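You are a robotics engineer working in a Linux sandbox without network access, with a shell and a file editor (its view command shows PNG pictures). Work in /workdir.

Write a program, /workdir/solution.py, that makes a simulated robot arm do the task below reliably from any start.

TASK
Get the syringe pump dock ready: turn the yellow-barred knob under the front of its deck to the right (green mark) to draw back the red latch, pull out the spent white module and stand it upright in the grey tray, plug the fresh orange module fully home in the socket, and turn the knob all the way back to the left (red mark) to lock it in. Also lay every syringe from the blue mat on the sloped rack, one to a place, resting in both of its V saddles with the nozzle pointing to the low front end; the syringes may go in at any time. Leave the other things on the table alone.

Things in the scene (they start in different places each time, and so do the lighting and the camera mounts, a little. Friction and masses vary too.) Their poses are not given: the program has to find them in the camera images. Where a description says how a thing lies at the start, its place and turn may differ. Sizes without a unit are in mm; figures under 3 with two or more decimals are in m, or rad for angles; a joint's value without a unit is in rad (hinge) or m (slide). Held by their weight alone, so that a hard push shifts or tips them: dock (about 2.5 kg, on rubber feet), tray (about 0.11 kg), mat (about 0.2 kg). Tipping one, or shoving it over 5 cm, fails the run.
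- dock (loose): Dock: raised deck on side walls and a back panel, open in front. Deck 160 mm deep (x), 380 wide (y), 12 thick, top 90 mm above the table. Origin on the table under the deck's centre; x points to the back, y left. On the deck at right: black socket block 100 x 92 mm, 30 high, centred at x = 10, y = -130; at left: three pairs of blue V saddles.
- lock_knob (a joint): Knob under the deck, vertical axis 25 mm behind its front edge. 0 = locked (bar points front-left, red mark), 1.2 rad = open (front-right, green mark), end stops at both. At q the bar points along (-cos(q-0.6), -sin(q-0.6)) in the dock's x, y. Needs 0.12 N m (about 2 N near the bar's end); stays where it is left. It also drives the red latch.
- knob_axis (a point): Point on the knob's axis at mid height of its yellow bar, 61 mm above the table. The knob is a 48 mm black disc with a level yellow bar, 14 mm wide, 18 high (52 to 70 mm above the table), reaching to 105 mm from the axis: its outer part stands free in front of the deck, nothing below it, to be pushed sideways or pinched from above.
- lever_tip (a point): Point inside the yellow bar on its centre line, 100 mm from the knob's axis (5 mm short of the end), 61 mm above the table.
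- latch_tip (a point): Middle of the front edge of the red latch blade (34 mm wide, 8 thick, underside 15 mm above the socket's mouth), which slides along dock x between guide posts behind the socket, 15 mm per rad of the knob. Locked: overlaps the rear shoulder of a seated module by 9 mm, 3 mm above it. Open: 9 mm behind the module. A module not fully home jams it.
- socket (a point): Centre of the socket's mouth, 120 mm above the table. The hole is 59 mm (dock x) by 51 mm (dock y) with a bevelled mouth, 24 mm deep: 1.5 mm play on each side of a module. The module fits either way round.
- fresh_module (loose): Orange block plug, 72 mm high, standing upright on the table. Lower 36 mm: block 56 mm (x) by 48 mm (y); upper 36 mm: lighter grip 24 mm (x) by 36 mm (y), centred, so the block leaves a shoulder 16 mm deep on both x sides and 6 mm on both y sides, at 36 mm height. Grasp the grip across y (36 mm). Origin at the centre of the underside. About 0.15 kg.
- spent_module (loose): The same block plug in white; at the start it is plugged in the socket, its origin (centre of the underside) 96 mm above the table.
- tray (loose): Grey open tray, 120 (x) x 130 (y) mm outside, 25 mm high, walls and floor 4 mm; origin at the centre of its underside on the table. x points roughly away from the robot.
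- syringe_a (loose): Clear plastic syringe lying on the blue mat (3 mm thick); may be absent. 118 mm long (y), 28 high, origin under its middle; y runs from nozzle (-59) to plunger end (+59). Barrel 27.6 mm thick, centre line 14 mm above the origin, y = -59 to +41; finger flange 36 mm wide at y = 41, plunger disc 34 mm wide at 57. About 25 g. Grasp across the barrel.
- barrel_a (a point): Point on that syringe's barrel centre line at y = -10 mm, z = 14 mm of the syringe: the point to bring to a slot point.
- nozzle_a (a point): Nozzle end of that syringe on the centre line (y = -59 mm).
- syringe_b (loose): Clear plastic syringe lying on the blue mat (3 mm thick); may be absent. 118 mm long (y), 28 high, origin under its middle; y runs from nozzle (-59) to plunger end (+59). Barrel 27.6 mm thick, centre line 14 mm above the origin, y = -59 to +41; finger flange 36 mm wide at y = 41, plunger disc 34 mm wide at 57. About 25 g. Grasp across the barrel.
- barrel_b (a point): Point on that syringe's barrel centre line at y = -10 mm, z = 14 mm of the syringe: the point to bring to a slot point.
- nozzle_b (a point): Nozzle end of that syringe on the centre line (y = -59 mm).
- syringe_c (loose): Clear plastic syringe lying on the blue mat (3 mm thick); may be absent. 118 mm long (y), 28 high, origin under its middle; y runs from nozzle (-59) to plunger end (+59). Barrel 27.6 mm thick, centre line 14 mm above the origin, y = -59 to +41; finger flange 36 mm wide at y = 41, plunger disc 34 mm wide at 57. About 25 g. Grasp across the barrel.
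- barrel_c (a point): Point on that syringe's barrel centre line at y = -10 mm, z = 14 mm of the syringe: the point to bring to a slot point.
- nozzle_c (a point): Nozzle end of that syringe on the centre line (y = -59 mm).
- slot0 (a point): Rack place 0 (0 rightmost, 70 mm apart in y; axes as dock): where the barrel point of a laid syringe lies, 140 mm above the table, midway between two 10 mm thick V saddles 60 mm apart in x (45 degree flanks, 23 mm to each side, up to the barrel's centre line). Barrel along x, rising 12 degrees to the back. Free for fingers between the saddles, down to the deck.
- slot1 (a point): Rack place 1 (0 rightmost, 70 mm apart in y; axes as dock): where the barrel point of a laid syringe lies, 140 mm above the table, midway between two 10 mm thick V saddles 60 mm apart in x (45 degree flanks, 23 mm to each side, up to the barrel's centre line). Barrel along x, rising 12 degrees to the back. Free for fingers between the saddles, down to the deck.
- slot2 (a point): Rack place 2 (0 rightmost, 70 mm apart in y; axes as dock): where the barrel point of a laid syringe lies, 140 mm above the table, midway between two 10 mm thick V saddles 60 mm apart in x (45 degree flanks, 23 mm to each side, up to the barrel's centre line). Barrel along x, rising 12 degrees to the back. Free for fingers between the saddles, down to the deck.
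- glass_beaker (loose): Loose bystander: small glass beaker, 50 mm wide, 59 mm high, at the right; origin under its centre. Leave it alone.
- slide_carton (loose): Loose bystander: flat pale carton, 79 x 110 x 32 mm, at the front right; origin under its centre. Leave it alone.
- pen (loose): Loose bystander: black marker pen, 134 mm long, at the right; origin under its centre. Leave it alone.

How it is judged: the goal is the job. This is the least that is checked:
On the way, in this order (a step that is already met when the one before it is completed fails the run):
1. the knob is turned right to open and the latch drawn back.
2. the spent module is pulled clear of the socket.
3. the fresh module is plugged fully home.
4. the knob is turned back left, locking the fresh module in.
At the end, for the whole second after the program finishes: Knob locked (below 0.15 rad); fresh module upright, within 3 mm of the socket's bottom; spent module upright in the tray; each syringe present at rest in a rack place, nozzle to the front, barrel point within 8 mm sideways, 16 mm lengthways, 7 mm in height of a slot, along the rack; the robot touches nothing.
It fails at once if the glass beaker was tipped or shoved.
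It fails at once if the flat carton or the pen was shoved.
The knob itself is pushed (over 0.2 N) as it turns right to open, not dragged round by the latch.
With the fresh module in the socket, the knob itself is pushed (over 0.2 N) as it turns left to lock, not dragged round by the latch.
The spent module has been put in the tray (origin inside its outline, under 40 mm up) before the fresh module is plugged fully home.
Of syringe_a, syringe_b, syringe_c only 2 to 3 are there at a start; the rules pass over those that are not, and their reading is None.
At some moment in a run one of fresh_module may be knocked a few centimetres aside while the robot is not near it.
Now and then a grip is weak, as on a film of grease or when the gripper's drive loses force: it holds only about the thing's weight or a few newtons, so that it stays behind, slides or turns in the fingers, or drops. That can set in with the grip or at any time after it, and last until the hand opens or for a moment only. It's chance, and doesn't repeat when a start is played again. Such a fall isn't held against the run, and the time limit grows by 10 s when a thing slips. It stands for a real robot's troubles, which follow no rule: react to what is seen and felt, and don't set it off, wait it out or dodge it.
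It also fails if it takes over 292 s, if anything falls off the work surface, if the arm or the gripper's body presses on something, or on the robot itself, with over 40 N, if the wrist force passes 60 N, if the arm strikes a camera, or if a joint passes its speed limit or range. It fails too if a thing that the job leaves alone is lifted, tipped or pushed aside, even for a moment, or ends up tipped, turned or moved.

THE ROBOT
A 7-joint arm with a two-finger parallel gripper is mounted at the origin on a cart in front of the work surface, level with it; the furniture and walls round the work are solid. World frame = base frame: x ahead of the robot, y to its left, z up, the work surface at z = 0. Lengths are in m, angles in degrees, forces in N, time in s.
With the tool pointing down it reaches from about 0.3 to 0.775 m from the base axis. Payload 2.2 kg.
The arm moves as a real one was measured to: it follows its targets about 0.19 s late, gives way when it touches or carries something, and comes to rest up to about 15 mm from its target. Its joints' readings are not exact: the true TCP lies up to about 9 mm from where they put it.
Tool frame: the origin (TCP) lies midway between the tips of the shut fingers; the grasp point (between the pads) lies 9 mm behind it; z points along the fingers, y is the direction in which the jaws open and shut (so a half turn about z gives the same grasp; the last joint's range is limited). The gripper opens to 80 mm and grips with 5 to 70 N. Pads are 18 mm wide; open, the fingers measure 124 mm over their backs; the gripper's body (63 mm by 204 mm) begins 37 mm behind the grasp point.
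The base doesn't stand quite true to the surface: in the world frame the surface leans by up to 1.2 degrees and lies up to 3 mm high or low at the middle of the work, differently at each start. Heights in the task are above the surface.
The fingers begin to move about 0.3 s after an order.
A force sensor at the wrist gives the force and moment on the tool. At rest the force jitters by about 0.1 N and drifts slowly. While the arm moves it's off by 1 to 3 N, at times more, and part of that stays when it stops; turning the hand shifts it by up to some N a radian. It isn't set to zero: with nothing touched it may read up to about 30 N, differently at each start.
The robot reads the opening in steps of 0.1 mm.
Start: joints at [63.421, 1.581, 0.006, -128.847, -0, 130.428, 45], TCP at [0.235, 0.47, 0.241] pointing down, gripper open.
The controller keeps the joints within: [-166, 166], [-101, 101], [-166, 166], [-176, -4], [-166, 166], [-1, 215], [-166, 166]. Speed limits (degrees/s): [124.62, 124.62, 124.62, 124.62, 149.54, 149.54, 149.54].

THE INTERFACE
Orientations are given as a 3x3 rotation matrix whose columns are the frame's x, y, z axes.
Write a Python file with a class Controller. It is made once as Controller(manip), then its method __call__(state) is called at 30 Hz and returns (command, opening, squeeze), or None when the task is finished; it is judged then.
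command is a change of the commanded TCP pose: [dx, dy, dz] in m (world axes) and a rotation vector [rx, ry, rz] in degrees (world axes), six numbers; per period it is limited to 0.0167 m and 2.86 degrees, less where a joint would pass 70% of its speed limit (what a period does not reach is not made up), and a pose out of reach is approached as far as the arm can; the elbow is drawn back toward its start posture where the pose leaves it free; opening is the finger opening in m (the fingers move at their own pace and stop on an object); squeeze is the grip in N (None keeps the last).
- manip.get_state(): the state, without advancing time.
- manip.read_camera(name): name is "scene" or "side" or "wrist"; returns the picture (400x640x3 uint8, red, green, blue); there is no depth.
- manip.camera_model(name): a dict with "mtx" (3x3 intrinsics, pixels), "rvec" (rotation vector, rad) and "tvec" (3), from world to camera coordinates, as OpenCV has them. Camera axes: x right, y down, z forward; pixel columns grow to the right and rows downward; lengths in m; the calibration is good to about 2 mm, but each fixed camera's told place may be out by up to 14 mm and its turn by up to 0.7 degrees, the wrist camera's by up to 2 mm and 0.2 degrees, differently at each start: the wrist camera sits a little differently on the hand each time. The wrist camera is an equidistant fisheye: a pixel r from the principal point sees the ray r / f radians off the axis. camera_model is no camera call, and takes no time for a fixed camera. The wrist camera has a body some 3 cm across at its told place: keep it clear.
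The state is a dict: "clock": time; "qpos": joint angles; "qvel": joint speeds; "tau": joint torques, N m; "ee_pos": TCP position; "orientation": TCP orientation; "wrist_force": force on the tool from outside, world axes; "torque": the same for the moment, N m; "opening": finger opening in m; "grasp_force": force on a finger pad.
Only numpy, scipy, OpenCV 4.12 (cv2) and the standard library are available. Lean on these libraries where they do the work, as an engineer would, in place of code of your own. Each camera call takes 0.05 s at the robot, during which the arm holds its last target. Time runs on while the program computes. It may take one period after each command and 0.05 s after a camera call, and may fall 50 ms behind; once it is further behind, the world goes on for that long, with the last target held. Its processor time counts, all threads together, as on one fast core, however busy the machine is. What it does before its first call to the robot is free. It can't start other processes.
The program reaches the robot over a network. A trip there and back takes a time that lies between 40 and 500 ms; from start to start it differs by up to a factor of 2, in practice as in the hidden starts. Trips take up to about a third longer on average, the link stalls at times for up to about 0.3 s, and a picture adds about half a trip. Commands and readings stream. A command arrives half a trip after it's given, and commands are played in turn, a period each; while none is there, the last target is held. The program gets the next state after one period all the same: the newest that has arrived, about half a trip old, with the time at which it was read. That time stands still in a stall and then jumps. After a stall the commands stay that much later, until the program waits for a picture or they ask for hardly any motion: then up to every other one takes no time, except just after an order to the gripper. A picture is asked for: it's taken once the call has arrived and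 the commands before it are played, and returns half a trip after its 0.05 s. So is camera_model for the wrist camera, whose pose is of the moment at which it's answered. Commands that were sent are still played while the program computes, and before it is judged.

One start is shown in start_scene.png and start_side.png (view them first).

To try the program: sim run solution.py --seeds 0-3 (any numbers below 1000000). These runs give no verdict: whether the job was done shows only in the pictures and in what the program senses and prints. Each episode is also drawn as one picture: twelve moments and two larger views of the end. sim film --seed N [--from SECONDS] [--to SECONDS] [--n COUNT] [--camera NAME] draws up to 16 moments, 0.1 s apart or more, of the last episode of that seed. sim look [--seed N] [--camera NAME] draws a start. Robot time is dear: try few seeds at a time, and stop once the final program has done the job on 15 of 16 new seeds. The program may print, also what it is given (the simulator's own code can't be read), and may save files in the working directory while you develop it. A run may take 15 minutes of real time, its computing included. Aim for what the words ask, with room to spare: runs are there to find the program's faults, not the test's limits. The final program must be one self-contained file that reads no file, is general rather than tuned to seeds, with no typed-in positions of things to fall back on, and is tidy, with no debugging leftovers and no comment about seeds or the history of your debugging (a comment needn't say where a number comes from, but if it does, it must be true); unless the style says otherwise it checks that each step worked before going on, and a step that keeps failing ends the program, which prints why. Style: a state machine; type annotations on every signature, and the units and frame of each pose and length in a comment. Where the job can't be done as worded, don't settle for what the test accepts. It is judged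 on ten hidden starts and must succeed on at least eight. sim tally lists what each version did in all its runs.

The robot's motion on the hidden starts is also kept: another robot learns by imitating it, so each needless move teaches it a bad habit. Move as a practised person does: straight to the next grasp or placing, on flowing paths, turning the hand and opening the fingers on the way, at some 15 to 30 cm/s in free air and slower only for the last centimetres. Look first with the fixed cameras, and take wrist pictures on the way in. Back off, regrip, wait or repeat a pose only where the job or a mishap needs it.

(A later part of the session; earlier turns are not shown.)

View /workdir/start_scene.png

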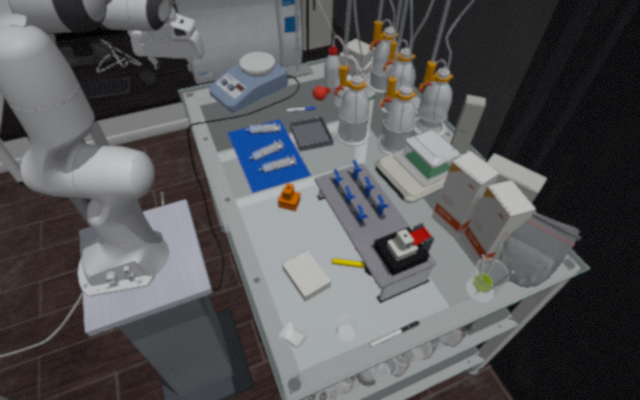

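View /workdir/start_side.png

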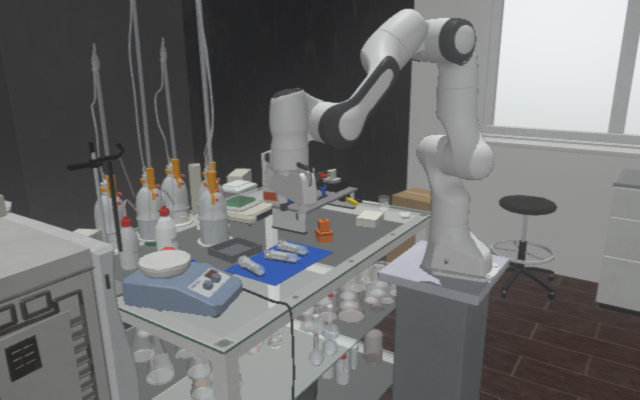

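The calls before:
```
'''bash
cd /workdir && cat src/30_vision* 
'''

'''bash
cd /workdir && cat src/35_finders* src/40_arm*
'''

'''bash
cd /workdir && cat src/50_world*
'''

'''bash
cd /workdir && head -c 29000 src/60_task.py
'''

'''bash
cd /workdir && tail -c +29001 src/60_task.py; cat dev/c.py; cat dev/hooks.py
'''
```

```text
# -------------------------------------------------------------------------------------- vision

# Hue and its tolerance (degrees) of the coloured things.
HUES = {Tone.ORANGE: (26.0, 15.0), Tone.YELLOW: (52.0, 14.0), Tone.RED: (0.0, 14.0), Tone.BLUE: (217.0, 25.0)}


def to_hsv(rgb: Array) -> Array:
    """Hue (degrees), saturation (0 to 1) and value (0 to 255) of an RGB array."""
    return cv2.cvtColor(rgb.astype(np.float32), cv2.COLOR_RGB2HSV)


def colour_score(hsv: Array, tone: Tone) -> Array:
    """How strongly each pixel has the tone's colour, 0 to 1; little changed by shadows."""
    hue, tolerance = HUES[tone]
    off = np.abs((hsv[..., 0] - hue + 180) % 360 - 180) / tolerance
    return np.clip(3 - 3 * off, 0, 1) * hsv[..., 1] * np.clip(hsv[..., 2] / 40, 0, 1)


def edge_response(inside: Array, outside: Array, tone: Tone) -> Array:
    """How much pairs of HSV pixels look like the inside and outside of an edge of the tone."""
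    if tone in HUES:
        return np.maximum(colour_score(inside, tone) - colour_score(outside, tone), 0)
    brighter = np.log((inside[..., 2] + 12) / (outside[..., 2] + 12))
    if tone is Tone.BLACK:
        return np.clip(-brighter, 0, 0.8) * np.clip(2 - inside[..., 2] / 60, 0, 1)
    if tone is Tone.STRIPE:
        return np.clip(-brighter - 0.06, 0, 0.8)
    colour_in, colour_out = (hsv[..., 1] * np.minimum(hsv[..., 2] / 40, 1) for hsv in (inside, outside))
    step = np.maximum(brighter, (-0.5 if tone is Tone.PALE else -1.0) * brighter)
    return np.minimum(step, 0.5) * np.clip(2.4 - 4 * colour_in, 0, 1) + np.maximum(colour_out - colour_in, 0)


@dataclass
class View:
    """A picture with its camera: `pose` is the camera in the world frame (m), `matrix` in pixels.
    A wrist picture also has the TCP's pose (world frame, m) and the finger opening (m)."""
    image: Array
    matrix: Array
    pose: Pose
    hand: Pose | None = None
    opening: float = 0.0

    @cached_property
    def hsv(self) -> Array:
        return to_hsv(self.image)

    def project(self, points: Array) -> Array:
        """Pixels of world points (m)."""
        local = (points - self.pose[:3, 3]) @ self.pose[:3, :3]
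        if self.hand is None:
            scale = 1 / np.maximum(local[..., 2], 1e-6)
        else:
            radius = np.hypot(local[..., 0], local[..., 1]) + 1e-12
            scale = np.arctan2(radius, local[..., 2]) / radius
        return local[..., :2] * scale[..., None] * self.matrix[0, 0] + self.matrix[:2, 2]

    def on_level(self, pixels: ArrayLike, height: float) -> Array:
        """World points (m) at z = `height` that are seen at the pixels."""
        flat = (np.asarray(pixels, float) - self.matrix[:2, 2]) / self.matrix[0, 0]
        radius = np.linalg.norm(flat, axis=-1, keepdims=True) + 1e-12
        forward = np.ones_like(radius) if self.hand is None else radius / np.tan(radius)
        rays = np.concatenate([flat, forward], -1) @ self.pose[:3, :3].T
        return self.pose[:3, 3] + rays * (height - self.pose[2, 3]) / np.minimum(rays[..., 2:], -1e-6)

    def sees(self, points: Array) -> Array:
        """Which world points (m) lie in the picture and are not hidden by the gripper."""
        pixels = self.project(points)
        inside = ((pixels > 3) & (pixels < np.array(self.image.shape[1::-1]) - 4)).all(-1)
        if self.hand is not None and len(points):
            back = inv(self.hand)
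            gripper = gripper_shape(round(self.opening / MM / 2) * 2, 57)
            inside &= ~gripper.hides(carry(back, self.pose[:3, 3]), carry(back, points))
        return inside


def sample(image: Array, pixels: Array) -> Array:
    """The image interpolated at a two-dimensional array of pixels; zero outside it."""
    return cv2.remap(image, pixels.astype(np.float32), None, cv2.INTER_LINEAR)


Placed = tuple[Shape, Pose]  # a shape and its pose in the world frame (m)
# Points (m, shape's frame), unit directions out of the shape and across the line of sight, tones.
Outline = tuple[Array, Array, Array]


def contour(view: View, shape: Shape, pose: Pose, others: Sequence[Placed] = ()) -> Outline:
    """Visible outline of a shape at a world pose (m), with the creases of its rims."""
    eye = carry(inv(pose), view.pose[:3, 3])
    sight = eye - shape.points
    first, second = ((sight * normals).sum(1) > 0 for normals in (shape.first_normals, shape.second_normals))
    sharp = (shape.first_normals * shape.second_normals).sum(1) < 0.1
    crease = first & second & sharp & (shape.tones == Tone.RIM.value)
    grazing = np.abs(np.cross(shape.tangents, unit(sight))[:, 2]) < 0.65
    unseen = (shape.tones == Tone.UNSEEN.value) | ((shape.tones == Tone.STRIPE.value) & grazing)
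    pick = np.flatnonzero(((first != second) | crease) & ~unseen)
    pick = pick[view.sees(carry(pose, shape.points[pick]))]
    tones = shape.tones[pick]
    outward = unit(np.cross(shape.tangents[pick], sight[pick]))
    outward *= np.sign((outward * (shape.first_normals + shape.second_normals)[pick]).sum(1))[:, None]
    points = shape.points[pick] + shape.roundings[pick, None] * outward
    beside = points + 0.8 * MM * outward * ~crease[pick, None]
    crossings = shape.crossings(eye, beside)
    blends = (tones[:, None] == shape.part_tones) & ~np.isin(shape.part_tones, (Tone.RIM.value, Tone.STRIPE.value))
    in_front = 1 - 1.5 * MM / np.linalg.norm(sight[pick], axis=1, keepdims=True)
    keep = ~((crossings < in_front) | (np.isfinite(crossings) & blends)).any(1)
    for other, other_pose in others:
        relative = inv(other_pose) @ pose
        keep &= ~other.hides(carry(relative, eye), carry(relative, beside))
    return points[keep], outward[keep], tones[keep]


def match_edges(view: View, pose: Pose, outline: Outline, reach: int) -> tuple[Array, Array, Array]:
    """Search `reach` pixels to each side of an outline for its edges. For each point: how its pixel
    moves across the edge with a twist of the pose, how far off (pixels) the edge is, and its strength."""
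    points, outward, tones = outline
    pixels = view.project(carry(pose, points))
    jacobian = np.stack([view.project(carry(pose, points + 1e-5 * axis)) - pixels for axis in np.eye(3)], -1) / 1e-5
    along = np.cross(outward, carry(inv(pose), view.pose[:3, 3]) - points)
    normals = unit(np.einsum("nij,nj->ni", jacobian, along))[:, ::-1] * [1, -1]
    normals *= np.sign(np.einsum("ni,nij,nj->n", normals, jacobian, outward))[:, None]
    steps = np.arange(-reach - 2, reach + 3)
    strips = sample(view.image, pixels[:, None] + steps[:, None] * normals[:, None]).astype(np.float32)
    hsv = to_hsv(strips)
    response = np.zeros((len(points), len(steps) - 2))
    for tone in np.unique(tones):
        response[tones == tone] = edge_response(hsv[tones == tone, :-2], hsv[tones == tone, 2:], Tone(tone))
    peaks = (response[:, 1:-1] >= response[:, :-2]) & (response[:, 1:-1] >= response[:, 2:])
    merit = np.sqrt(np.maximum(response[:, 1:-1], 0)) * np.where(peaks, 1, 0.2)
    best = (merit * (1 - 0.5 * np.abs(steps[2:-2]) / (reach + 1))).argmax(1) + 1
    rows = np.arange(len(points))
    # The edge lies at the centre of the change in light (pixel value squared) round the best place.
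    near = best[:, None] + np.arange(-1, 3)
    change = np.linalg.norm(np.diff(strips ** 2, axis=1), axis=2)[rows[:, None], near] ** 2 + 1e-6
    offsets = (change * (steps[near] + 0.5)).sum(1) / change.sum(1)
    gradient = np.einsum("ni,nij->nj", normals, jacobian)
    return np.c_[gradient, np.cross(points, gradient)], offsets, response[rows, best]


@dataclass
class Fit:
    """A fitted world pose (m), and the share of the expected outline that was found there."""
    pose: Pose
    support: float


def fit_pose(views: Sequence[View], shape: Shape, guess: Pose, leeway: Sequence[float], reaches: Sequence[int],
             others: Sequence[Placed] = ()) -> Fit:
    """Refine a world pose (m) until the shape's outline lies on the pictures' edges, which are sought
    within each of `reaches` (pixels) in turn. `leeway` is how far the pose may be from the guess:
    mm along, then degrees about, the shape's own axes."""
    stiffness = 1 / np.r_[np.multiply(leeway[:3], MM), np.radians(leeway[3:])] ** 2
    pose, support = guess, 0.0
    for reach in reaches:
        outlines = [contour(view, shape, pose, others) for view in views]
        counts = [len(points) for points, _, _ in outlines]
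        if min(counts) < 25:
            return Fit(guess, 0.0)
        matches = [match_edges(view, pose, outline, reach) for view, outline in zip(views, outlines)]
        jacobian, offsets, strength = map(np.concatenate, zip(*matches))
        share = 1 / np.repeat(np.maximum(counts, 50), counts)  # of each point in its picture's evidence
        trust = np.clip(strength / 0.15, 0, 1) * 60 * share
        drift, twist = twist_between(guess, pose), np.zeros(6)
        for scale in np.geomspace(reach, max(reach / 5, 0.6), 6):
            weighted = jacobian.T * trust / (scale ** 2 + (offsets - jacobian @ twist) ** 2)
            twist = np.linalg.solve(weighted @ jacobian + np.diag(stiffness), weighted @ offsets - stiffness * drift)
        pose = twisted(pose, twist)
        tolerance = np.maximum(0.5 * MM * np.linalg.norm(jacobian[:, :3], axis=1), 1.1)  # pixels
        support = share @ ((np.abs(offsets - jacobian @ twist) < tolerance) & (strength > 0.04)) / len(views)
    return Fit(pose, support)


def fit_near(views: Sequence[View], shape: Shape, guess: Pose, leeway: Sequence[float],
             others: Sequence[Placed] = ()) -> Fit:
    """Like fit_pose, from a guess that is some mm out. A syringe's parallel rims are easily taken
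    for each other, so it is also tried shifted along its barrel and, if it is free to, rolled."""
    fits = [fit_pose(views, shape, guess, leeway, (14, 8, 4, 2, 2), others)]
    if shape is SYRINGE:
        starts = [guess @ pose_of((shift * MM, 0, 0)) for shift in (0, -2.5, 2.5)]
        starts += [fits[0].pose @ pose_of((shift * MM, 0, 0)) for shift in (-6, -3, 3, 6)]
        starts += [fits[0].pose @ pose_of(roll=roll) for roll in (-25, 25, -55, 55, 90) if leeway[3] > 5]
        for start in starts:
            if max(fit.support for fit in fits) < 0.8:
                fits.append(fit_pose(views, shape, start, leeway, (7, 4, 2, 2), others))
    return max(fits, key=lambda fit: fit.support)


def slide_scores(view: View, shape: Shape, poses: Sequence[Pose], level: float, slide: Array, cell: float,
                 others: Sequence[Placed]) -> Array:
    """How well each world pose's outline meets the picture's edges (0 to 1) when slid by up to `slide`
    pixels (world x, y) on a plan view at z = `level` (m) with pixels of `cell` (m)."""
    centre = poses[0][:2, 3]
    templates, scores = {}, np.zeros((len(poses), *2 * slide + 1), np.float32)
    for index, pose in enumerate(poses):
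        points, outward, tones = contour(view, shape, pose, others)
        along = unit(np.cross(outward, carry(inv(pose), view.pose[:3, 3]) - points))
        flat, ahead, beside = (view.on_level(view.project(carry(pose, points + MM * step)), level)[:, :2]
                               for step in (0, along, outward))
        normals = (ahead - flat)[:, ::-1] * [1, -1]
        normals *= np.sign((normals * (beside - flat)).sum(1))[:, None]
        octants = np.round(np.arctan2(normals[:, 1], normals[:, 0]) / (np.pi / 4)).astype(int) % 8
        if len(points) > 20 and np.abs(flat - centre).max() < 0.6:
            templates[index] = np.round((flat - centre) / cell).astype(int), octants, tones
    if not templates:
        return scores
    extent = np.max([np.abs(cells).max(0) for cells, _, _ in templates.values()], 0)
    xs, ys = (centre[i] + cell * np.arange(-extent[i] - slide[i], extent[i] + slide[i] + 1) for i in (0, 1))
    plan = np.stack([*np.meshgrid(xs, ys, indexing="ij"), np.full((len(xs), len(ys)), level)], -1)
    hsv = to_hsv(sample(cv2.GaussianBlur(view.image, (0, 0), 0.7), view.project(plan)))
    neighbours = [np.roll(hsv, (-dx, -dy), (0, 1))
                  for dx, dy in ((1, 0), (1, 1), (0, 1), (-1, 1), (-1, 0), (-1, -1), (0, -1), (1, -1))]
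    maps = {}
    for tone in np.unique(np.concatenate([tones for _, _, tones in templates.values()])):
        raw = [edge_response(neighbours[k - 4], neighbours[k], Tone(tone)) for k in range(8)]
        for k in range(8):
            directed = np.clip((raw[k] - np.maximum(raw[k - 2], raw[k - 6]) * 0.7) / 0.15, 0, 1)
            maps[tone, k] = cv2.blur(cv2.dilate(directed, np.ones((3, 3))), (3, 3))
    for index, (cells, octants, tones) in templates.items():
        for (row, column), octant, tone in zip(cells + extent, octants, tones):
            scores[index] += maps[tone, octant][row:row + scores.shape[1], column:column + scores.shape[2]]
        scores[index] /= len(cells)
    return scores


def slide_search(views: Sequence[View], shape: Shape, poses: Sequence[Pose], level: float, reach: Sequence[float],
                 cell: float, others: Sequence[Placed] = ()) -> list[Fit]:
    """Slide each world pose up to `reach` (m; world x, y) to where its outline best meets the edges
    of pictures from one height, in steps of `cell` (m) at z = `level` (m). Best first."""
    slide, eye, fits = np.ceil(np.divide(reach, cell)).astype(int), views[0].pose[2, 3], []
    scores = np.array([slide_scores(view, shape, poses, level, slide, cell, others) for view in views])
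    if len(views) > 1:  # pictures taken side by side disagree along y if the height is a little wrong
        scores = 0.8 * maximum_filter1d(scores, 5, axis=3) + 0.2 * scores
    for pose, score in zip(poses, scores.mean(0)):
        best = np.unravel_index(score.argmax(), score.shape)
        step = cell * (eye - carry(pose, shape.centre)[2]) / (eye - level)
        fits.append(Fit(shifted(pose, [*(best - slide) * step, 0]), float(score.max())))
    return sorted(fits, key=lambda fit: -fit.support)


def blobs(view: View, mask: Array, level: float, least_pixels: int) -> list[Array]:
    """The mask's connected regions as world points (m) at z = `level`, largest first."""
    count, labels, stats, _ = cv2.connectedComponentsWithStats(mask.astype(np.uint8))
    order = sorted(range(1, count), key=lambda label: -stats[label, cv2.CC_STAT_AREA])
    return [view.on_level(np.argwhere(labels == label)[:, ::-1], level)
            for label in order if stats[label, cv2.CC_STAT_AREA] >= least_pixels]
```

```text
# ----------------------------------------------------------------------------- finding things

REACH = (0.28, 0.80)  # m from the base axis: nothing outside this ring can be part of the job


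def in_reach(point: Array) -> bool:
    """Whether a world point (m) lies ahead of the robot and within its reach."""
    return bool(point[0] > REACH[0] * 0.8 and REACH[0] < np.hypot(point[0], point[1]) < REACH[1])


def best_fit(fits: Sequence[Fit | None], least_support: float) -> Fit | None:
    """The best supported fit, if it is good enough."""
    return max((fit for fit in fits if fit and fit.support >= least_support), key=lambda fit: fit.support, default=None)


def find_dock(view: View) -> Fit | None:
    """The dock in a fixed camera's picture, sought round everything that could be its red latch."""
    fits = []
    for latch in blobs(view, colour_score(view.hsv, Tone.RED) > 0.45, 0.143, 25):
        if in_reach(latch.mean(0)):
            poses = [pose_of((*latch.mean(0)[:2], 0), yaw) @ pose_of((-0.054, 0.130, 0)) for yaw in range(-30, 31, 5)]
            found = slide_search([view], DOCK, poses, 0.11, (0.02, 0.02), 0.004)
            fits += [fit_pose([view], DOCK, fit.pose, (20, 20, 1, 0.3, 0.3, 5), (4, 3, 2)) for fit in found[:1]]
    return best_fit(fits, 0.4)


def find_tray(view: View, dock: Pose) -> Fit | None:
    """The tray in a fixed camera's picture, sought over the arm's reach apart from the dock."""
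    fits = []
    for x, y in product((0.41, 0.63), (-0.36, -0.12, 0.12, 0.36)):
        poses = [pose_of((x, y, dock[2, 3]), yaw) for yaw in range(-32, 33, 8)]
        for fit in slide_search([view], TRAY, poses, 0.015, (0.11, 0.12), 0.004)[:2]:
            if in_reach(fit.pose[:3, 3]) and not over_deck(dock, fit.pose[:3, 3], 0.04):
                fits.append(fit)
    fits = sorted(fits, key=lambda fit: -fit.support)[:4]
    return best_fit([fit_pose([view], TRAY, fit.pose, (10, 10, 1, 0.3, 0.3, 6), (3, 2), [(DOCK, dock)]) for fit in fits], 0.4)


def favour_first(fits: Sequence[Fit], least_support: float) -> Fit | None:
    """The best fit that is good enough; the first, which is the one expected, needs less evidence."""
    return best_fit(fits[1:], max(fits[0].support, least_support) + 0.13) or best_fit(fits[:1], least_support)


def over_deck(dock: Pose, point: Array, margin: float = 0.0) -> bool:
    """Whether a world point (m) is above or below the deck grown by a margin (m)."""
    return bool((np.abs(carry(inv(dock), point)[:2]) < np.array([0.080, 0.190]) + margin).all())


def find_fresh(view: View, dock: Pose) -> Fit | None:
    """The orange module in a fixed camera's picture, taken as upright on the table; the dock may hide part of it."""
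    fits, others = [], [(DOCK, dock)]
    for blob in blobs(view, colour_score(view.hsv, Tone.ORANGE) > 0.45, 0.03, 80):
        if in_reach(blob.mean(0)):
            poses = [pose_of((*blob.mean(0)[:2], 0), yaw) for yaw in range(0, 180, 15)]
            fits += [fit_pose([view], FRESH, fit.pose, (10, 10, 1, 0.3, 0.3, 10), (3, 2), others)
                     for fit in slide_search([view], FRESH, poses, 0.03, (0.02, 0.02), 0.002, others)[:4]]
    return best_fit(fits, 0.5)


def find_carton(view: View, dock: Pose) -> Fit | None:
    """The carton in a fixed camera's picture, sought in front of the dock's right half."""
    poses = [dock @ pose_of((-0.19, -0.16, 0), yaw) for yaw in range(0, 180, 9)]
    found = slide_search([view], CARTON, poses, 0.02, (0.13, 0.15), 0.004)
    return best_fit([fit_pose([view], CARTON, fit.pose, (10, 10, 1, 0.3, 0.3, 6), (3, 2)) for fit in found[:5]], 0.5)


def find_syringes(view: View) -> list[Fit]:
    """The syringes on the blue mat: the pale islands within the largest blue region."""
    blue = colour_score(view.hsv, Tone.BLUE)
    outlines, _ = cv2.findContours((blue > 0.5).astype(np.uint8), cv2.RETR_EXTERNAL, cv2.CHAIN_APPROX_SIMPLE)
    if not outlines:
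        return []
    mat = cv2.fillConvexPoly(np.zeros(blue.shape, np.uint8), cv2.convexHull(max(outlines, key=cv2.contourArea)), 1)
    pale = (cv2.erode(mat, np.ones((3, 3))) > 0) & (view.hsv[..., 1] < 0.45)
    pale = cv2.morphologyEx(pale.astype(np.uint8), cv2.MORPH_OPEN, np.ones((4, 4)))
    level, found = SYRINGE_ON_MAT, []
    for blob in blobs(view, pale, level, 60):
        yaw = np.degrees(np.arctan2(*np.linalg.eigh(np.cov(blob[:, :2].T))[1][::-1, 1]))
        poses = [pose_of(blob.mean(0), yaw + turn + half) for turn in (0, -12, 12) for half in (0, 180)]
        fits = [fit_pose([view], SYRINGE, fit.pose, (10, 10, 1, 0.3, 0.3, 10), (3, 2, 2))
                for fit in slide_search([view], SYRINGE, poses, level, (0.02, 0.02), 0.002)[:4]]
        found += [fit for fit in [best_fit(fits, 0.5)] if fit]
    return found

# -------------------------------------------------------------------------------------- motion

PERIOD = 1 / 30        # s
LOOP_DELAY = 0.33      # s from giving a command to reading its effect: the arm's lag and the network
PICTURE_AGE = 0.09     # s by which a picture is older than the reading that comes back with it
FREE_SPEED = 0.28      # m/s
NEAR_SPEED = 0.11      # m/s, within a few centimetres of things
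TOUCH_SPEED = 0.035    # m/s, into contact
ACCELERATION = 0.6     # m/s^2
TURN_LENGTH = 0.0038   # m of travel that take as long as one degree of turn
BUMP_FORCE = 25.0      # N; more than this is a collision
PAD_DEPTH = 0.009      # m from the TCP back to the grasp point
# Hand yaw less the hand's bearing from the base (degrees) that keeps the last joint in range.
YAW_RANGE = (-114.0, 205.0)
DOWNWARD = np.diag([1.0, -1.0, -1.0, 1.0])  # tool frame of a hand that points straight down

# Each joint's frame in the one before it, from its reach (m), rise (m) and twist (degrees).
LINKS = np.array([pose_of((reach, 0, 0), roll=twist) @ pose_of((0, 0, rise)) for reach, rise, twist in (
    (0, 0.333, 0), (0, 0, -90), (0, 0.316, 90), (0.0825, 0, 90), (-0.0825, 0.384, -90), (0, 0, 90), (0.088, 0, 90))])
FLANGE = pose_of((0, 0, 0.2194), -45)  # the TCP in the last joint's frame, m
START_POSTURE = np.array([63.4, 1.6, 0, -128.8, 0, 130.4, 45])  # degrees
POSTURE_PULL = np.array([0, 1, 1, 1, 1, 1, 0]) * 0.03  # share of the way back to it per step, where free
JOINT_SPEEDS = 0.52 * np.repeat([124.6, 149.5], [4, 3])  # degrees/s that a move may use
# Degrees; inside the joints' ranges, and keeping the elbow bent and the wrist from turning over.
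EASY_JOINTS = np.array([[-160, -95, -160, -171, -95, 10, -161], [160, 95, 160, -35, 95, 208, 161]])


class Tracking(Enum):
    """What is done about the arm falling short of its commands."""
    LOOSE = auto()   # nothing: fast travel
    EXACT = auto()   # it is corrected: the hand is free and slow
    LEVEL = auto()   # likewise, but not in height
    FROZEN = auto()  # the correction stays as it is: the hand touches something, or takes a picture


class Mishap(Exception):
    """A step did not work; the message says how."""


def hand_at(aim: Aim) -> Pose:
    """World pose of the TCP (m) for an aim."""
    return pose_of(aim[:3], *aim[3:]) @ DOWNWARD


def aim_for(hand: Pose) -> Aim:
    """Aim for a world pose of the TCP (m), its yaw on the side that the last joint can reach."""
    yaw, pitch, roll = Rotation.from_matrix((hand @ DOWNWARD)[:3, :3]).as_euler("ZYX", degrees=True)
    middle = np.degrees(np.arctan2(hand[1, 3], hand[0, 3])) + np.mean(YAW_RANGE)
    return np.r_[hand[:3, 3], middle + (yaw - middle + 180) % 360 - 180, pitch, roll]


def tilt(aim: Aim) -> float:
    """Degrees by which an aim's fingers point away from straight down."""
    return 180 - lean(hand_at(aim))


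def strain(aim: Aim) -> float:
    """Degrees by which an aim turns the hand too far, or leans the wrist out over the back of the table."""
    turn = aim[3] - np.degrees(np.arctan2(aim[1], aim[0]))
    wrist = backed_off(aim, 0.25)
    overhang = np.hypot(wrist[0], wrist[1]) - max(np.hypot(aim[0], aim[1]) + 0.07, 0.68)
    return float(max(YAW_RANGE[0] - turn, turn - YAW_RANGE[1], 0) + max(overhang, 0) / TURN_LENGTH)


def joint_track(joints: Array, aims: Array) -> Array:
    """The joint angles (degrees) that the arm goes through along closely spaced aims, from `joints`."""
    track = []
    turns = Rotation.from_euler("ZYX", aims[:, 3:], degrees=True).as_matrix() @ DOWNWARD[:3, :3]
    for index in [0, 0, *range(len(aims))]:  # the first steps only bring the arm on to the path
        links = LINKS.copy()
        links[:, :3, :3] @= Rotation.from_rotvec(np.outer(joints, (0, 0, 1)), degrees=True).as_matrix()
        frames = np.array(list(accumulate(links, np.matmul)))
        hand, axes = frames[-1] @ FLANGE, frames[:, :3, 2]
        jacobian = np.radians(np.hstack([np.cross(axes, hand[:3, 3] - frames[:, :3, 3]), axes])).T
        error = np.r_[aims[index, :3] - hand[:3, 3], np.cross(hand[:3, :3].T, turns[index].T).sum(0) / 2]
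        pull = POSTURE_PULL * (START_POSTURE - joints)
        damped = jacobian @ jacobian.T + 2e-8 * np.eye(6)
        joints = joints + pull + jacobian.T @ np.linalg.solve(damped, error - jacobian @ pull)
        track.append(joints)
    return np.array(track[2:])


def contortion(aim: Aim) -> float:
    """Cost (degrees) of what tilting the hand from straight down into an aim asks of the joints."""
    bearing = np.degrees(np.arctan2(aim[1], aim[0]))
    joints = np.array([bearing, 20, 0, -130, 0, 150, 45 + bearing - aim[3]])
    track = joint_track(joints, np.linspace(raised(aim, 0.06) * [1, 1, 1, 1, 0, 0], aim, 14))
    excess = np.maximum(np.maximum(EASY_JOINTS[0] - track, track - EASY_JOINTS[1]), 0).sum(1)
    return float(0.5 * np.abs(track[:, 4]).max() + 6 * max(track[:, 5].max() - 175, 0) + 60 * excess.max())


def raised(aim: Aim, height: float) -> Aim:
    """The aim moved up by a height (m)."""
    return aim + [0, 0, height, 0, 0, 0]


def backed_off(aim: Aim, distance: float) -> Aim:
    """The aim drawn back along the fingers by a distance (m)."""
    return aim - np.r_[hand_at(aim)[:3, 2] * distance, 0, 0, 0]


def leg(start: Aim, end: Aim, speed: float) -> Path:
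    """Straight path at up to `speed` (m/s)."""
    return np.c_[np.linspace(start, end, 8), np.full(8, speed)]


def arch(start: Aim, end: Aim, top: float, corner: float, bulge: float) -> Path:
    """Path that rises to z = `top` (m) and comes down again in quarter ellipses, each a share `corner`
    of the way, and bows towards the robot by `bulge` (m). The hand turns as it travels."""
    across = (1 - np.cos(np.linspace(0, np.pi, 49))) / 2
    aims = start + across[:, None] * (end - start)
    climb, descent = (1 - np.sqrt(1 - np.maximum(1 - share / corner, 0) ** 2) for share in (across, 1 - across))
    aims[:, 2] = top - (top - start[2]) * climb - (top - end[2]) * descent
    aims[:, 0] -= bulge * np.sin(np.pi * across) ** 2
    first, last = (0.3 * np.clip(tilt(aim) / 8 - 2, 0.01, 1) for aim in (start, end))
    if max(first, last) > 0.1 and abs(end[3] - start[3]) > 25:
        # A hand that is turned while it is tilted can wind up the wrist, so it does one after the other.
        aims[:, 3] = np.interp(across, (first, 1 - last), (start[3], end[3]))
        aims[:, 4:] = np.outer(np.maximum(1 - across / 0.3, 0), start[4:]) + np.outer(np.maximum(1 - (1 - across) / 0.3, 0), end[4:])
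    return np.c_[aims, np.full(len(across), FREE_SPEED)]


def path_length(path: Path) -> float:
    """Distance (m) that the TCP travels along a path."""
    return float(np.linalg.norm(np.diff(path[:, :3], axis=0), axis=1).sum())


def approach(start: Aim, end: Aim, slow: float = 0.012) -> Path:
    """Path that lines up early, comes straight in, and takes the last `slow` metres gently."""
    depth = max((end[:3] - start[:3]) @ hand_at(end)[:3, 2], slow * 1.5)
    lined_up = backed_off(end, max(0.6 * depth, slow * 1.2))
    near = backed_off(end, slow)
    return np.vstack([leg(start, lined_up, NEAR_SPEED), leg(lined_up, near, NEAR_SPEED), leg(near, end, TOUCH_SPEED)])


def timed(path: Path, joints: Array) -> Array:
    """Aims along a path that starts at `joints` (degrees), one per period: corners rounded, from rest to rest."""
    scale = np.r_[1, 1, 1, [TURN_LENGTH] * 3]
    length = np.r_[0, np.cumsum(np.linalg.norm(np.diff(path[:, :6], axis=0) * scale, axis=1) + 1e-9)]
    marks = np.linspace(0, length[-1], int(length[-1] / MM) + 5)
    pitch = marks[1]
    dense = make_interp_spline(length, path, k=1)(marks)
    pad = min(12, len(marks) - 1)
    mirrored = np.pad(dense[:, :6], ((pad, pad), (0, 0)), "reflect", reflect_type="odd")
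    aims = gaussian_filter1d(mirrored, pad / 3, axis=0, truncate=3)[pad:-pad]
    bend = np.linalg.norm(np.gradient(np.gradient(aims * scale, pitch, axis=0), pitch, axis=0), axis=1)
    some = np.linspace(0, len(marks) - 1, len(marks) // 12 + 3).astype(int)
    effort = (np.abs(np.gradient(joint_track(joints, aims[some]), marks[some], axis=0)) / JOINT_SPEEDS).max(1)  # s/m
    limits = dense[:, 6], 1 / np.clip(np.interp(marks, marks[some], effort), 1, 30), np.sqrt(ACCELERATION / (bend + 1e-6))
    squares = np.min(limits, 0) ** 2
    squares[[0, -1]] = 0
    ramp = 2 * ACCELERATION * marks
    squares = np.minimum(np.minimum.accumulate(squares - ramp) + ramp,
                         np.minimum.accumulate((squares + ramp)[::-1])[::-1] - ramp)
    speeds = np.sqrt(np.maximum(squares, 0))
    times = np.r_[0, np.cumsum(2 * pitch / (speeds[1:] + speeds[:-1]))]
    return make_interp_spline(times, aims, k=1)(np.linspace(0, times[-1], int(times[-1] / PERIOD) + 2)[1:])


class Arm:
    """Streams commands so that the TCP follows aims, and watches the grip and the wrist force."""

    def __init__(self, manip: Any) -> None:
        self.manip = manip
        self.state: dict[str, Any] = manip.get_state()
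        self.readings: deque[dict[str, Any]] = deque([self.state], maxlen=4)
        self.aim = aim_for(self.hand)
        self.sent = self.aim.copy()      # the commanded pose, as an aim
        self.bias = np.zeros(6)          # added to the aim to make up for friction and load
        self.history: deque[Array] = deque(maxlen=45)  # clock (s) and commanded pose
        self.opening = 0.08              # m, as ordered
        self.squeeze = 20.0              # N
        self.held_width: float | None = None  # m, while something is gripped
        self.guarded = True              # whether a large force is a mishap
        self.tare = self.raw_force
        model = manip.camera_model("wrist")
        self.wrist_matrix: Array = model["mtx"]
        self.wrist_mount = inv(self.hand) @ camera_pose(model)  # camera in the tool frame, m

    @property
    def clock(self) -> float:
        """Time (s) of the newest reading."""
        return float(self.state["clock"])

    @property
    def hand(self) -> Pose:
        """World pose of the TCP (m) as the joints read."""
        pose = pose_of(self.state["ee_pos"])
        pose[:3, :3] = self.state["orientation"]
        return pose

    @property
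    def measured(self) -> Aim:
        """Where the hand is, as an aim."""
        aim = aim_for(self.hand)
        aim[3] += 360 * round((self.aim[3] - aim[3]) / 360)
        return aim

    @property
    def raw_force(self) -> Array:
        """Force on the tool (N, world axes) as the sensor has it, averaged over the last readings."""
        return np.mean([reading["wrist_force"] for reading in self.readings], 0)

    @property
    def force(self) -> Array:
        """Force on the tool since it was last zeroed (N, world axes)."""
        return self.raw_force - self.tare

    def zero_force(self) -> None:
        """Take the present force as that of touching nothing."""
        self.tare = self.raw_force

    def observe(self, state: dict[str, Any]) -> None:
        """Take in a reading; while the link stalls, the same one comes again."""
        if state["clock"] > self.clock:
            self.state = state
            self.readings.append(state)

    def correct(self, height: bool) -> None:
        """Disturbance observer: move the bias towards what the arm falls short of its delayed commands."""
        past = np.array(self.history)
        moments = self.clock - LOOP_DELAY + np.linspace(-0.12, 0.12, 5)
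        delayed = np.array([np.interp(moments, past[:, 0], column) for column in past[:, 1:].T])
        # The shortfall along a moving axis is mostly error in the delay, so it is not believed.
        rates = np.ptp(delayed, axis=1) / 0.24 * np.r_[1, 1, 1, [TURN_LENGTH] * 3]
        belief = 1 / (1 + (rates / 0.015) ** 2 + (np.linalg.norm(rates) / 0.14) ** 8)
        belief[2] *= height
        limit = np.r_[[0.015] * 3, [3.0] * 3]
        shortfall = np.clip(delayed.mean(1) - self.measured, -limit, limit)
        self.bias += PERIOD / 0.15 * belief * (shortfall - self.bias)

    def tick(self, aim: Aim, tracking: Tracking) -> Steps[None]:
        """One period towards an aim."""
        self.history.append(np.r_[self.clock, self.sent])
        if tracking in (Tracking.EXACT, Tracking.LEVEL):
            self.correct(tracking is Tracking.EXACT)
        elif tracking is Tracking.LOOSE:
            self.bias *= 0.95
        change = aim + self.bias - self.sent
        change /= max(1, np.linalg.norm(change[:3]) / 0.016, np.linalg.norm(change[3:]) / 2.7)
        turn = hand_at(self.sent + change)[:3, :3] @ hand_at(self.sent)[:3, :3].T
        self.aim, self.sent = aim, self.sent + change
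        yield np.r_[change[:3], Rotation.from_matrix(turn).as_rotvec(degrees=True)], self.opening, self.squeeze
        if self.held_width is not None and self.state["opening"] < self.held_width - 0.006:
            raise Mishap("it slipped out of the fingers")
        if self.guarded and np.linalg.norm(self.force) > BUMP_FORCE:
            raise Mishap("the hand ran into something")

    def follow(self, path: Path, tracking: Tracking, until: Callable[[], bool] | None = None) -> Steps[bool]:
        """Follow a path; stop early, and return True, when `until` holds."""
        for aim in timed(path, self.state["qpos"]):
            yield from self.tick(aim, tracking)
            if until is not None and until():
                return True
        return False

    def hold(self, longest: float, tracking: Tracking, until: Callable[[], bool] | None = None) -> Steps[bool]:
        """Keep the aim for up to `longest` seconds; return True as soon as `until` holds."""
        for _ in range(round(longest / PERIOD)):
            if until is not None and until():
                return True
            yield from self.tick(self.aim, tracking)
        return False

    def settle(self, tracking: Tracking = Tracking.FROZEN) -> Steps[None]:
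        """Let the arm catch up with its aim and all but stop."""
        arrival = self.clock + LOOP_DELAY

        def calm() -> bool:
            first = self.readings[0]
            speed = np.linalg.norm(self.state["ee_pos"] - first["ee_pos"]) / max(self.clock - first["clock"], PERIOD)
            return bool(self.clock > arrival and speed < 0.025 and np.abs(self.state["qvel"]).max() < 8)

        yield from self.hold(1.5, tracking, calm)
        # What the controller could not reach in a period is not made up, so take up any such loss.
        lost = np.abs(self.sent - self.measured) > np.r_[[0.016] * 3, [4.0] * 3]
        self.sent = np.where(lost, self.measured, self.sent)

    def ease(self) -> None:
        """Aim at the height that the hand has, so that it stops pressing down."""
        self.aim = np.r_[self.aim[:2], self.measured[2], self.aim[3:]]

    def retreat(self, offset: Array) -> Steps[None]:
        """Stop pressing on anything, and back off by a world offset (m) from where the hand is."""
        self.guarded, start = False, self.measured
        yield from self.follow(leg(start, start + np.r_[offset, 0, 0, 0], NEAR_SPEED), Tracking.LOOSE)
        yield from self.settle(Tracking.LOOSE)
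        self.zero_force()
        self.guarded = True

    def move_fingers(self, opening: float) -> Steps[float]:
        """Order an opening (m) and wait until the fingers have reached it or stopped; return the opening."""
        self.held_width, self.opening, start = None, opening, self.state["opening"]

        def stopped() -> bool:
            now = self.state["opening"]
            still = abs(now - self.readings[0]["opening"]) < 0.0004
            return abs(now - opening) < 0.003 or (still and abs(now - start) > 0.002)

        yield from self.hold(2.0, Tracking.FROZEN, stopped)
        return float(self.state["opening"])

    def wrist_view(self) -> View:
        """Picture from the wrist camera, posed between the readings before and after it."""
        asked, before = self.clock, self.hand
        image = self.manip.read_camera("wrist")
        self.observe(self.manip.get_state())
        share = min(PICTURE_AGE / max(self.clock - asked, PERIOD), 1.0)
        hand = twisted(self.hand, share * twist_between(self.hand, before))
        return View(image, self.wrist_matrix, hand @ self.wrist_mount, hand, self.state["opening"])

    def fixed_view(self, name: str) -> View:
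        """Picture from a fixed camera."""
        model = self.manip.camera_model(name)
        return View(self.manip.read_camera(name), model["mtx"], camera_pose(model))


def camera_pose(model: dict[str, Array]) -> Pose:
    """World pose (m) of a camera from its OpenCV model."""
    pose = pose_of(model["tvec"])
    pose[:3, :3] = cv2.Rodrigues(np.asarray(model["rvec"], float))[0]
    return inv(pose)
```

```text
# --------------------------------------------------------------------------------------- world

CLEARANCE = 0.025  # m kept from things while travelling
LOOSE_LEEWAY = (12, 12, 12, 14, 14, 14)  # mm and degrees, for fitting a thing that may lie anyhow


@dataclass(eq=False)
class Thing:
    """Something to be moved. Its poses are in the world frame, m."""
    name: str
    shape: Shape
    hull: Shape
    pose: Pose             # where it was last seen
    home: Pose             # where it was at the start
    placed: bool = False   # it is where it belongs
    dropped: bool = False  # it may lie anyhow
    touched: bool = False  # the fingers have closed on it
    lost: bool = False     # it must be searched for

    @property
    def centre(self) -> Array:
        """Its middle in the world frame, m."""
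        return carry(self.pose, self.hull.centre)


def resting_poses(thing: Thing, point: Array, step: int, leaning: bool = False) -> list[Pose]:
    """The ways in which a thing can lie with its middle over a world point (m) of a level surface,
    flat on it or leaning on something else, at every `step` degrees of yaw."""
    if thing.shape is SYRINGE:  # pitch, turn about its own z axis, span of yaws that differ
        stances = [(pitch, 0, 360) for pitch in ((-60, -40, -20, 20, 40, 60) if leaning else (0,))]
    elif leaning:
        stances = list(product((25, 50, 75, 105, 145), (0, 45, 90, 135), [360]))
    else:
        stances = [(0, 0, 180), (90, 0, 360), (90, 90, 360), (180, 0, 180)]
    poses = []
    for pitch, turn, span in stances:
        stance = pose_of(pitch=pitch) @ pose_of(yaw=turn) @ pose_of(-thing.hull.centre)
        height = -carry(stance, thing.hull.points)[:, 2].min()
        poses += [pose_of(point + [0, 0, height], yaw) @ stance for yaw in range(0, span, step)]
    return poses


class World:
    """What is known of the scene (world frame, m), and how pictures update it."""

    def __init__(self, view: View) -> None:
        """Find everything in a picture from the scene camera."""
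        dock = find_dock(view)
        tray = dock and find_tray(view, dock.pose)
        fresh, syringes = dock and find_fresh(view, dock.pose), find_syringes(view)
        for name, found in (("dock", dock), ("tray", tray), ("fresh module", fresh), ("syringes", syringes)):
            if not found:
                raise Mishap(f"the scene camera does not show the {name}")
        self.first_view, self.first_dock = view, dock.pose  # as the scene camera has them
        self.dock, self.tray = dock.pose, tray.pose
        self.knob = 0.0                 # rad
        self.scene_shift = np.zeros(3)  # m: corrects places found with the scene camera
        self.bystanders: list[Placed] = []
        self.spent = Thing("spent module", SPENT, MODULE_HULL, self.seat, self.seat)
        self.fresh = Thing("fresh module", FRESH, MODULE_HULL, fresh.pose, fresh.pose)
        self.syringes: list[Thing] = []
        for fit in syringes:
            self.add_syringe(fit.pose)

    def add_syringe(self, pose: Pose) -> None:
        """Note one more syringe, at a world pose (m)."""
        self.syringes.append(Thing(f"syringe {len(self.syringes) + 1}", SYRINGE, SYRINGE_HULL, pose, pose))

    @property
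    def things(self) -> list[Thing]:
        """Everything that is to be moved."""
        return [self.spent, self.fresh, *self.syringes]

    @property
    def seat(self) -> Pose:
        """World pose (m) of a module that is fully home."""
        return self.dock @ SEAT

    def on_table(self, pose: Pose, height: float = 0.0) -> Pose:
        """The world pose set square on the plane the dock stands on, its origin `height` (m) above it."""
        local = inv(self.dock) @ pose
        return self.dock @ pose_of((*local[:2, 3], height), heading(local))

    def from_scene(self, pose: Pose, height: float = 0.0) -> Pose:
        """A world pose (m) found with the scene camera, corrected and set `height` (m) above the table."""
        return self.on_table(shifted(pose, self.scene_shift), height)

    def others(self, but: Thing | None = None) -> list[Placed]:
        """The solids of all things whose place is known, but one."""
        return [(thing.hull, thing.pose) for thing in self.things if thing is not but and not thing.lost]

    def is_seated(self, module: Thing) -> bool:
        """Whether a module was seen fully home."""
        local = inv(self.seat) @ module.pose
        return bool(np.abs(local[:3, 3]).max() < 0.004 and lean(local) < 4)

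    def is_in_tray(self, module: Thing) -> bool:
        """Whether a module was seen standing on the tray's floor."""
        local = inv(self.tray) @ module.pose
        return bool(lean(local) < 6 and np.abs(local[:2, 3]).max() < 0.04 and local[2, 3] < 0.014)

    def rack_place(self, syringe: Thing) -> int | None:
        """The rack place in which a syringe was seen lying as it should, if any."""
        for place, pose in enumerate(RACK_PLACES):
            local = inv(self.dock @ pose) @ syringe.pose
            if (np.abs(local[:3, 3]) < (0.012, 0.005, 0.005)).all() and local[0, 0] > np.cos(np.radians(6)):
                return place
        return None

    def is_in_place(self, thing: Thing) -> bool:
        """Whether a thing was seen where the job wants it."""
        if thing.shape is SYRINGE:
            return self.rack_place(thing) is not None
        return self.is_in_tray(thing) if thing is self.spent else self.is_seated(thing)

    def free_place(self) -> int:
        """The next rack place: the farthest of those needed, so that no syringe is carried over another."""
        free = set(range(3)) - {self.rack_place(syringe) for syringe in self.syringes if syringe.placed}
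        waiting = sum(not syringe.placed for syringe in self.syringes)
        return sorted(free)[-min(waiting, len(free))]

    def distance(self, points: Array, but: Thing | None) -> Array:
        """Distance (m) of world points from everything but one thing."""
        solids = [(DOCK_HULL, self.dock), (TABLE_HULL, self.dock), (BAR, self.dock @ bar_pose(self.knob)),
                  (TRAY, self.tray), (BEHIND_TRAY, pose_of(self.tray[:3, 3])), *self.bystanders, *self.others(but)]
        return np.min([shape.distance(carry(inv(pose), points)) for shape, pose in solids], 0)

    def is_at_deck_edge(self, point: Array) -> bool:
        """Whether a world point (m) is below the deck, and under it or just in front of it."""
        return over_deck(self.dock, point, 0.035) and carry(inv(self.dock), point)[2] < DECK_UNDERSIDE

    def lift_off(self, thing: Thing) -> Array:
        """The straight move (m, world axes) that frees a thing just gripped: up, or out from under the deck."""
        points = carry(inv(self.dock) @ thing.pose, thing.hull.points)
        beneath = points[(np.abs(points[:, :2]) < (0.005 - DECK_FRONT, 0.19)).all(1)]
        if len(beneath) == 0:
            return self.dock[:3, :3] @ (0, 0, 0.02)
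        if carry(inv(self.dock), thing.centre)[2] > DECK_UNDERSIDE:
            return self.dock[:3, :3] @ (0, 0, 0.045)
        headroom = DECK_UNDERSIDE - beneath[:, 2].max()
        return self.dock[:3, :3] @ (DECK_FRONT - 0.012 - beneath[:, 0].max(), 0, np.clip(headroom / 2, 0.002, 0.02))

    def see_dock(self, view: View) -> None:
        """Refine the dock's pose from a wrist picture; what is in or on it moves along."""
        others = self.others()
        fit = fit_pose([view], DOCK, self.dock, (8, 8, 6, 0.7, 0.7, 1.5), (12, 6, 3, 2), others)
        if fit.support < 0.65:
            poses = [self.dock @ pose_of(yaw=turn) for turn in range(-6, 7, 2)]
            found = slide_search([view], DOCK, poses, self.dock[2, 3] + 0.1, (0.05, 0.05), 0.003, others)
            fit = best_fit([fit] + [fit_pose([view], DOCK, rough.pose, (10, 10, 10, 1, 1, 2), (12, 6, 3, 2), others)
                                    for rough in found[:2]], 0.45)
        if fit is None:
            raise Mishap("the wrist camera does not find the dock")
        for thing in self.things:
            if self.is_seated(thing) or (thing.placed and thing.shape is SYRINGE):
                thing.pose = fit.pose @ inv(self.dock) @ thing.pose
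        self.dock = fit.pose

    def calibrate_scene(self, view: View) -> None:
        """See the dock in a first wrist picture, and correct the scene camera's finds by the difference."""
        self.see_dock(view)
        self.scene_shift = (self.dock - self.first_dock)[:3, 3] * [1, 1, 0]
        self.tray = self.from_scene(self.tray)
        for thing in (self.fresh, *self.syringes):
            thing.pose = thing.home = self.from_scene(thing.pose, SYRINGE_ON_MAT * (thing.shape is SYRINGE))

    def see_carton(self) -> None:
        """Find the carton in the first picture; it matters only if something has fallen near it."""
        fit = find_carton(self.first_view, self.first_dock)
        self.bystanders = [(CARTON, self.from_scene(fit.pose))] if fit else []

    def see_knock(self, view: View) -> None:
        """Follow a fresh module that is still untouched in a scene picture: it may have been knocked aside."""
        fit = find_fresh(view, self.first_dock)
        if fit is not None:
            self.fresh.pose = self.from_scene(fit.pose)

    def see_knob(self, view: View) -> None:
        """Measure the knob's angle from its bar."""
        angles = np.arange(-0.15, KNOB_OPEN + 0.16, 0.01)
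        spots = [(-radius, side, 0.064) for radius in np.arange(0.045, 0.1, 0.005) for side in (-0.005, 0, 0.005)]
        pixels = view.project(np.array([carry(self.dock @ bar_pose(angle), spots) for angle in angles]))
        yellow = colour_score(to_hsv(sample(view.image, pixels)), Tone.YELLOW).mean(1)
        if yellow.max() < 0.1:
            raise Mishap("the knob's bar cannot be seen")
        self.knob = float(np.average(angles, weights=np.maximum(yellow - 0.6 * yellow.max(), 0)))

    def see_tray(self, view: View) -> None:
        """Refine the tray's pose from a wrist picture."""
        others = [(DOCK_HULL, self.dock), *self.others()]
        poses = [self.tray @ pose_of(yaw=turn) for turn in (-6, -3, 0, 3, 6)]
        found = slide_search([view], TRAY, poses, self.tray[2, 3] + 0.015, (0.03, 0.03), 0.002, others)
        fit = best_fit([fit_pose([view], TRAY, rough.pose, (8, 8, 5, 0.7, 0.7, 4), (8, 4, 2), others)
                        for rough in found[:2]], 0.4)
        if fit is None:
            raise Mishap("the wrist camera does not find the tray")
        self.tray = fit.pose

    def hiding(self, thing: Thing) -> list[Placed]:
        """What can hide a thing in a picture."""
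        return [(DOCK, self.dock), (TRAY, self.tray), *self.others(thing)]

    def see(self, view: View, thing: Thing, reach: float = 0.03) -> None:
        """Find a resting thing in a wrist picture, within `reach` (m) of where it should be."""
        others = self.hiding(thing)
        leeway = LOOSE_LEEWAY if thing.dropped else (10, 10, 5, 1, 2, 8)
        fits = [fit_near([view], thing.shape, thing.pose, leeway, others)]
        if fits[0].support < 0.7:
            poses = [spun(thing.pose, turn) for turn in range(0, 360, 12)]
            found = slide_search([view], thing.shape, poses, thing.centre[2], (reach, reach), 0.002, others)
            fits += [fit_pose([view], thing.shape, rough.pose, leeway, (10, 5, 3, 2), others) for rough in found[:4]]
        fit = favour_first(fits, 0.5)
        if fit is None:
            thing.lost = True
            raise Mishap("it is not where it was expected")
        thing.pose = fit.pose

    def changes(self, view: View) -> list[Array]:
        """World points (m) where the scene camera shows a change since the start that nothing known
        accounts for, the largest change first."""
        now, before = (cv2.GaussianBlur(one.image, (0, 0), 1.0) for one in (view, self.first_view))
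        changed = (cv2.absdiff(now, before).max(2) > 10).astype(np.uint8)
        known = [*self.others(), *((thing.hull, thing.home) for thing in self.things), (MODULE_HULL, self.seat),
                 (LATCH_SWEEP, self.dock),
                 *((BAR, self.dock @ bar_pose(angle)) for angle in (0, self.knob))]
        for shape, pose in known:
            corners = cv2.convexHull(view.project(carry(pose, shape.points) - self.scene_shift).astype(np.int32))
            cv2.polylines(cv2.fillConvexPoly(changed, corners, 0), [corners], True, 0, 7)
        changed = cv2.morphologyEx(cv2.morphologyEx(changed, cv2.MORPH_OPEN, np.ones((3, 3))), cv2.MORPH_CLOSE, np.ones((9, 9)))
        low, high = ([blob.mean(0) + self.scene_shift for blob in blobs(view, changed, level, 25)] for level in (0.025, 0.125))
        points = [upper if over_deck(self.dock, upper) else lower for lower, upper in zip(low, high)]
        return [point for point in points if in_reach(point)]

    def search(self, views: Sequence[View], thing: Thing, middle: Array, reach: float) -> Fit | None:
        """The best sighting of a thing lying anyhow within `reach` (m) of a world point, on table or dock."""
        others, fits = self.hiding(thing), []

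        def weighed(fit: Fit) -> Fit:
            """The fit with less support if much of it is hidden, and none if the thing cannot lie so."""
            shown, whole = (sum(len(contour(view, thing.shape, fit.pose, cover)[0]) for view in views) for cover in (others, ()))
            return Fit(fit.pose, fit.support * min(1.0, shown / (0.7 * whole + 1)) * self.is_plausible(thing, fit.pose))

        table = self.on_table(pose_of(middle))[:3, 3]
        floors = [(0.0, False), (0.090, False), (0.125, False), (0.100, True), (0.0, True)]
        for height, leaning in floors:
            if best_fit(fits, 0.72) or (height and not over_deck(self.dock, middle, reach)):
                continue
            step = 12 if thing.shape is SYRINGE else 20 if leaning else 15
            poses = [spun(pose, heading(self.dock)) for pose in resting_poses(thing, table + [0, 0, height], step, leaning)]
            found = slide_search(views, thing.shape, poses, table[2] + height + 0.03, (reach, reach), 0.0025)
            for rough in [fit.pose for fit in found if self.is_plausible(thing, fit.pose)][:10 if leaning else 6]:
                fits.append(weighed(fit_pose(views, thing.shape, rough, LOOSE_LEEWAY, (12, 8, 5, 3, 2), others)))
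        fits = sorted(fits, key=lambda fit: -fit.support)[:4]
        return best_fit(fits + [weighed(fit_near(views, thing.shape, fit.pose, LOOSE_LEEWAY, others)) for fit in fits], 0.4)

    def is_plausible(self, thing: Thing, pose: Pose) -> bool:
        """Whether a thing could rest at a world pose (m): on the table or dock, and not inside another."""
        centre, points = carry(pose, thing.hull.centre), carry(inv(self.dock) @ pose, thing.hull.points)
        on_table = -0.015 < points[:, 2].min() < 0.03 and not over_deck(self.dock, centre, -0.035)
        on_dock = 0.075 < points[:, 2].min() < 0.15 and over_deck(self.dock, centre)
        through_deck = (DECK.distance(points) < -0.002).sum() > 2 and not on_dock
        return (in_reach(centre) and (on_table or on_dock) and not through_deck
                and all(shape.distance(carry(inv(other), centre[None]))[0] > 0.005 for shape, other in self.others(thing)))
```

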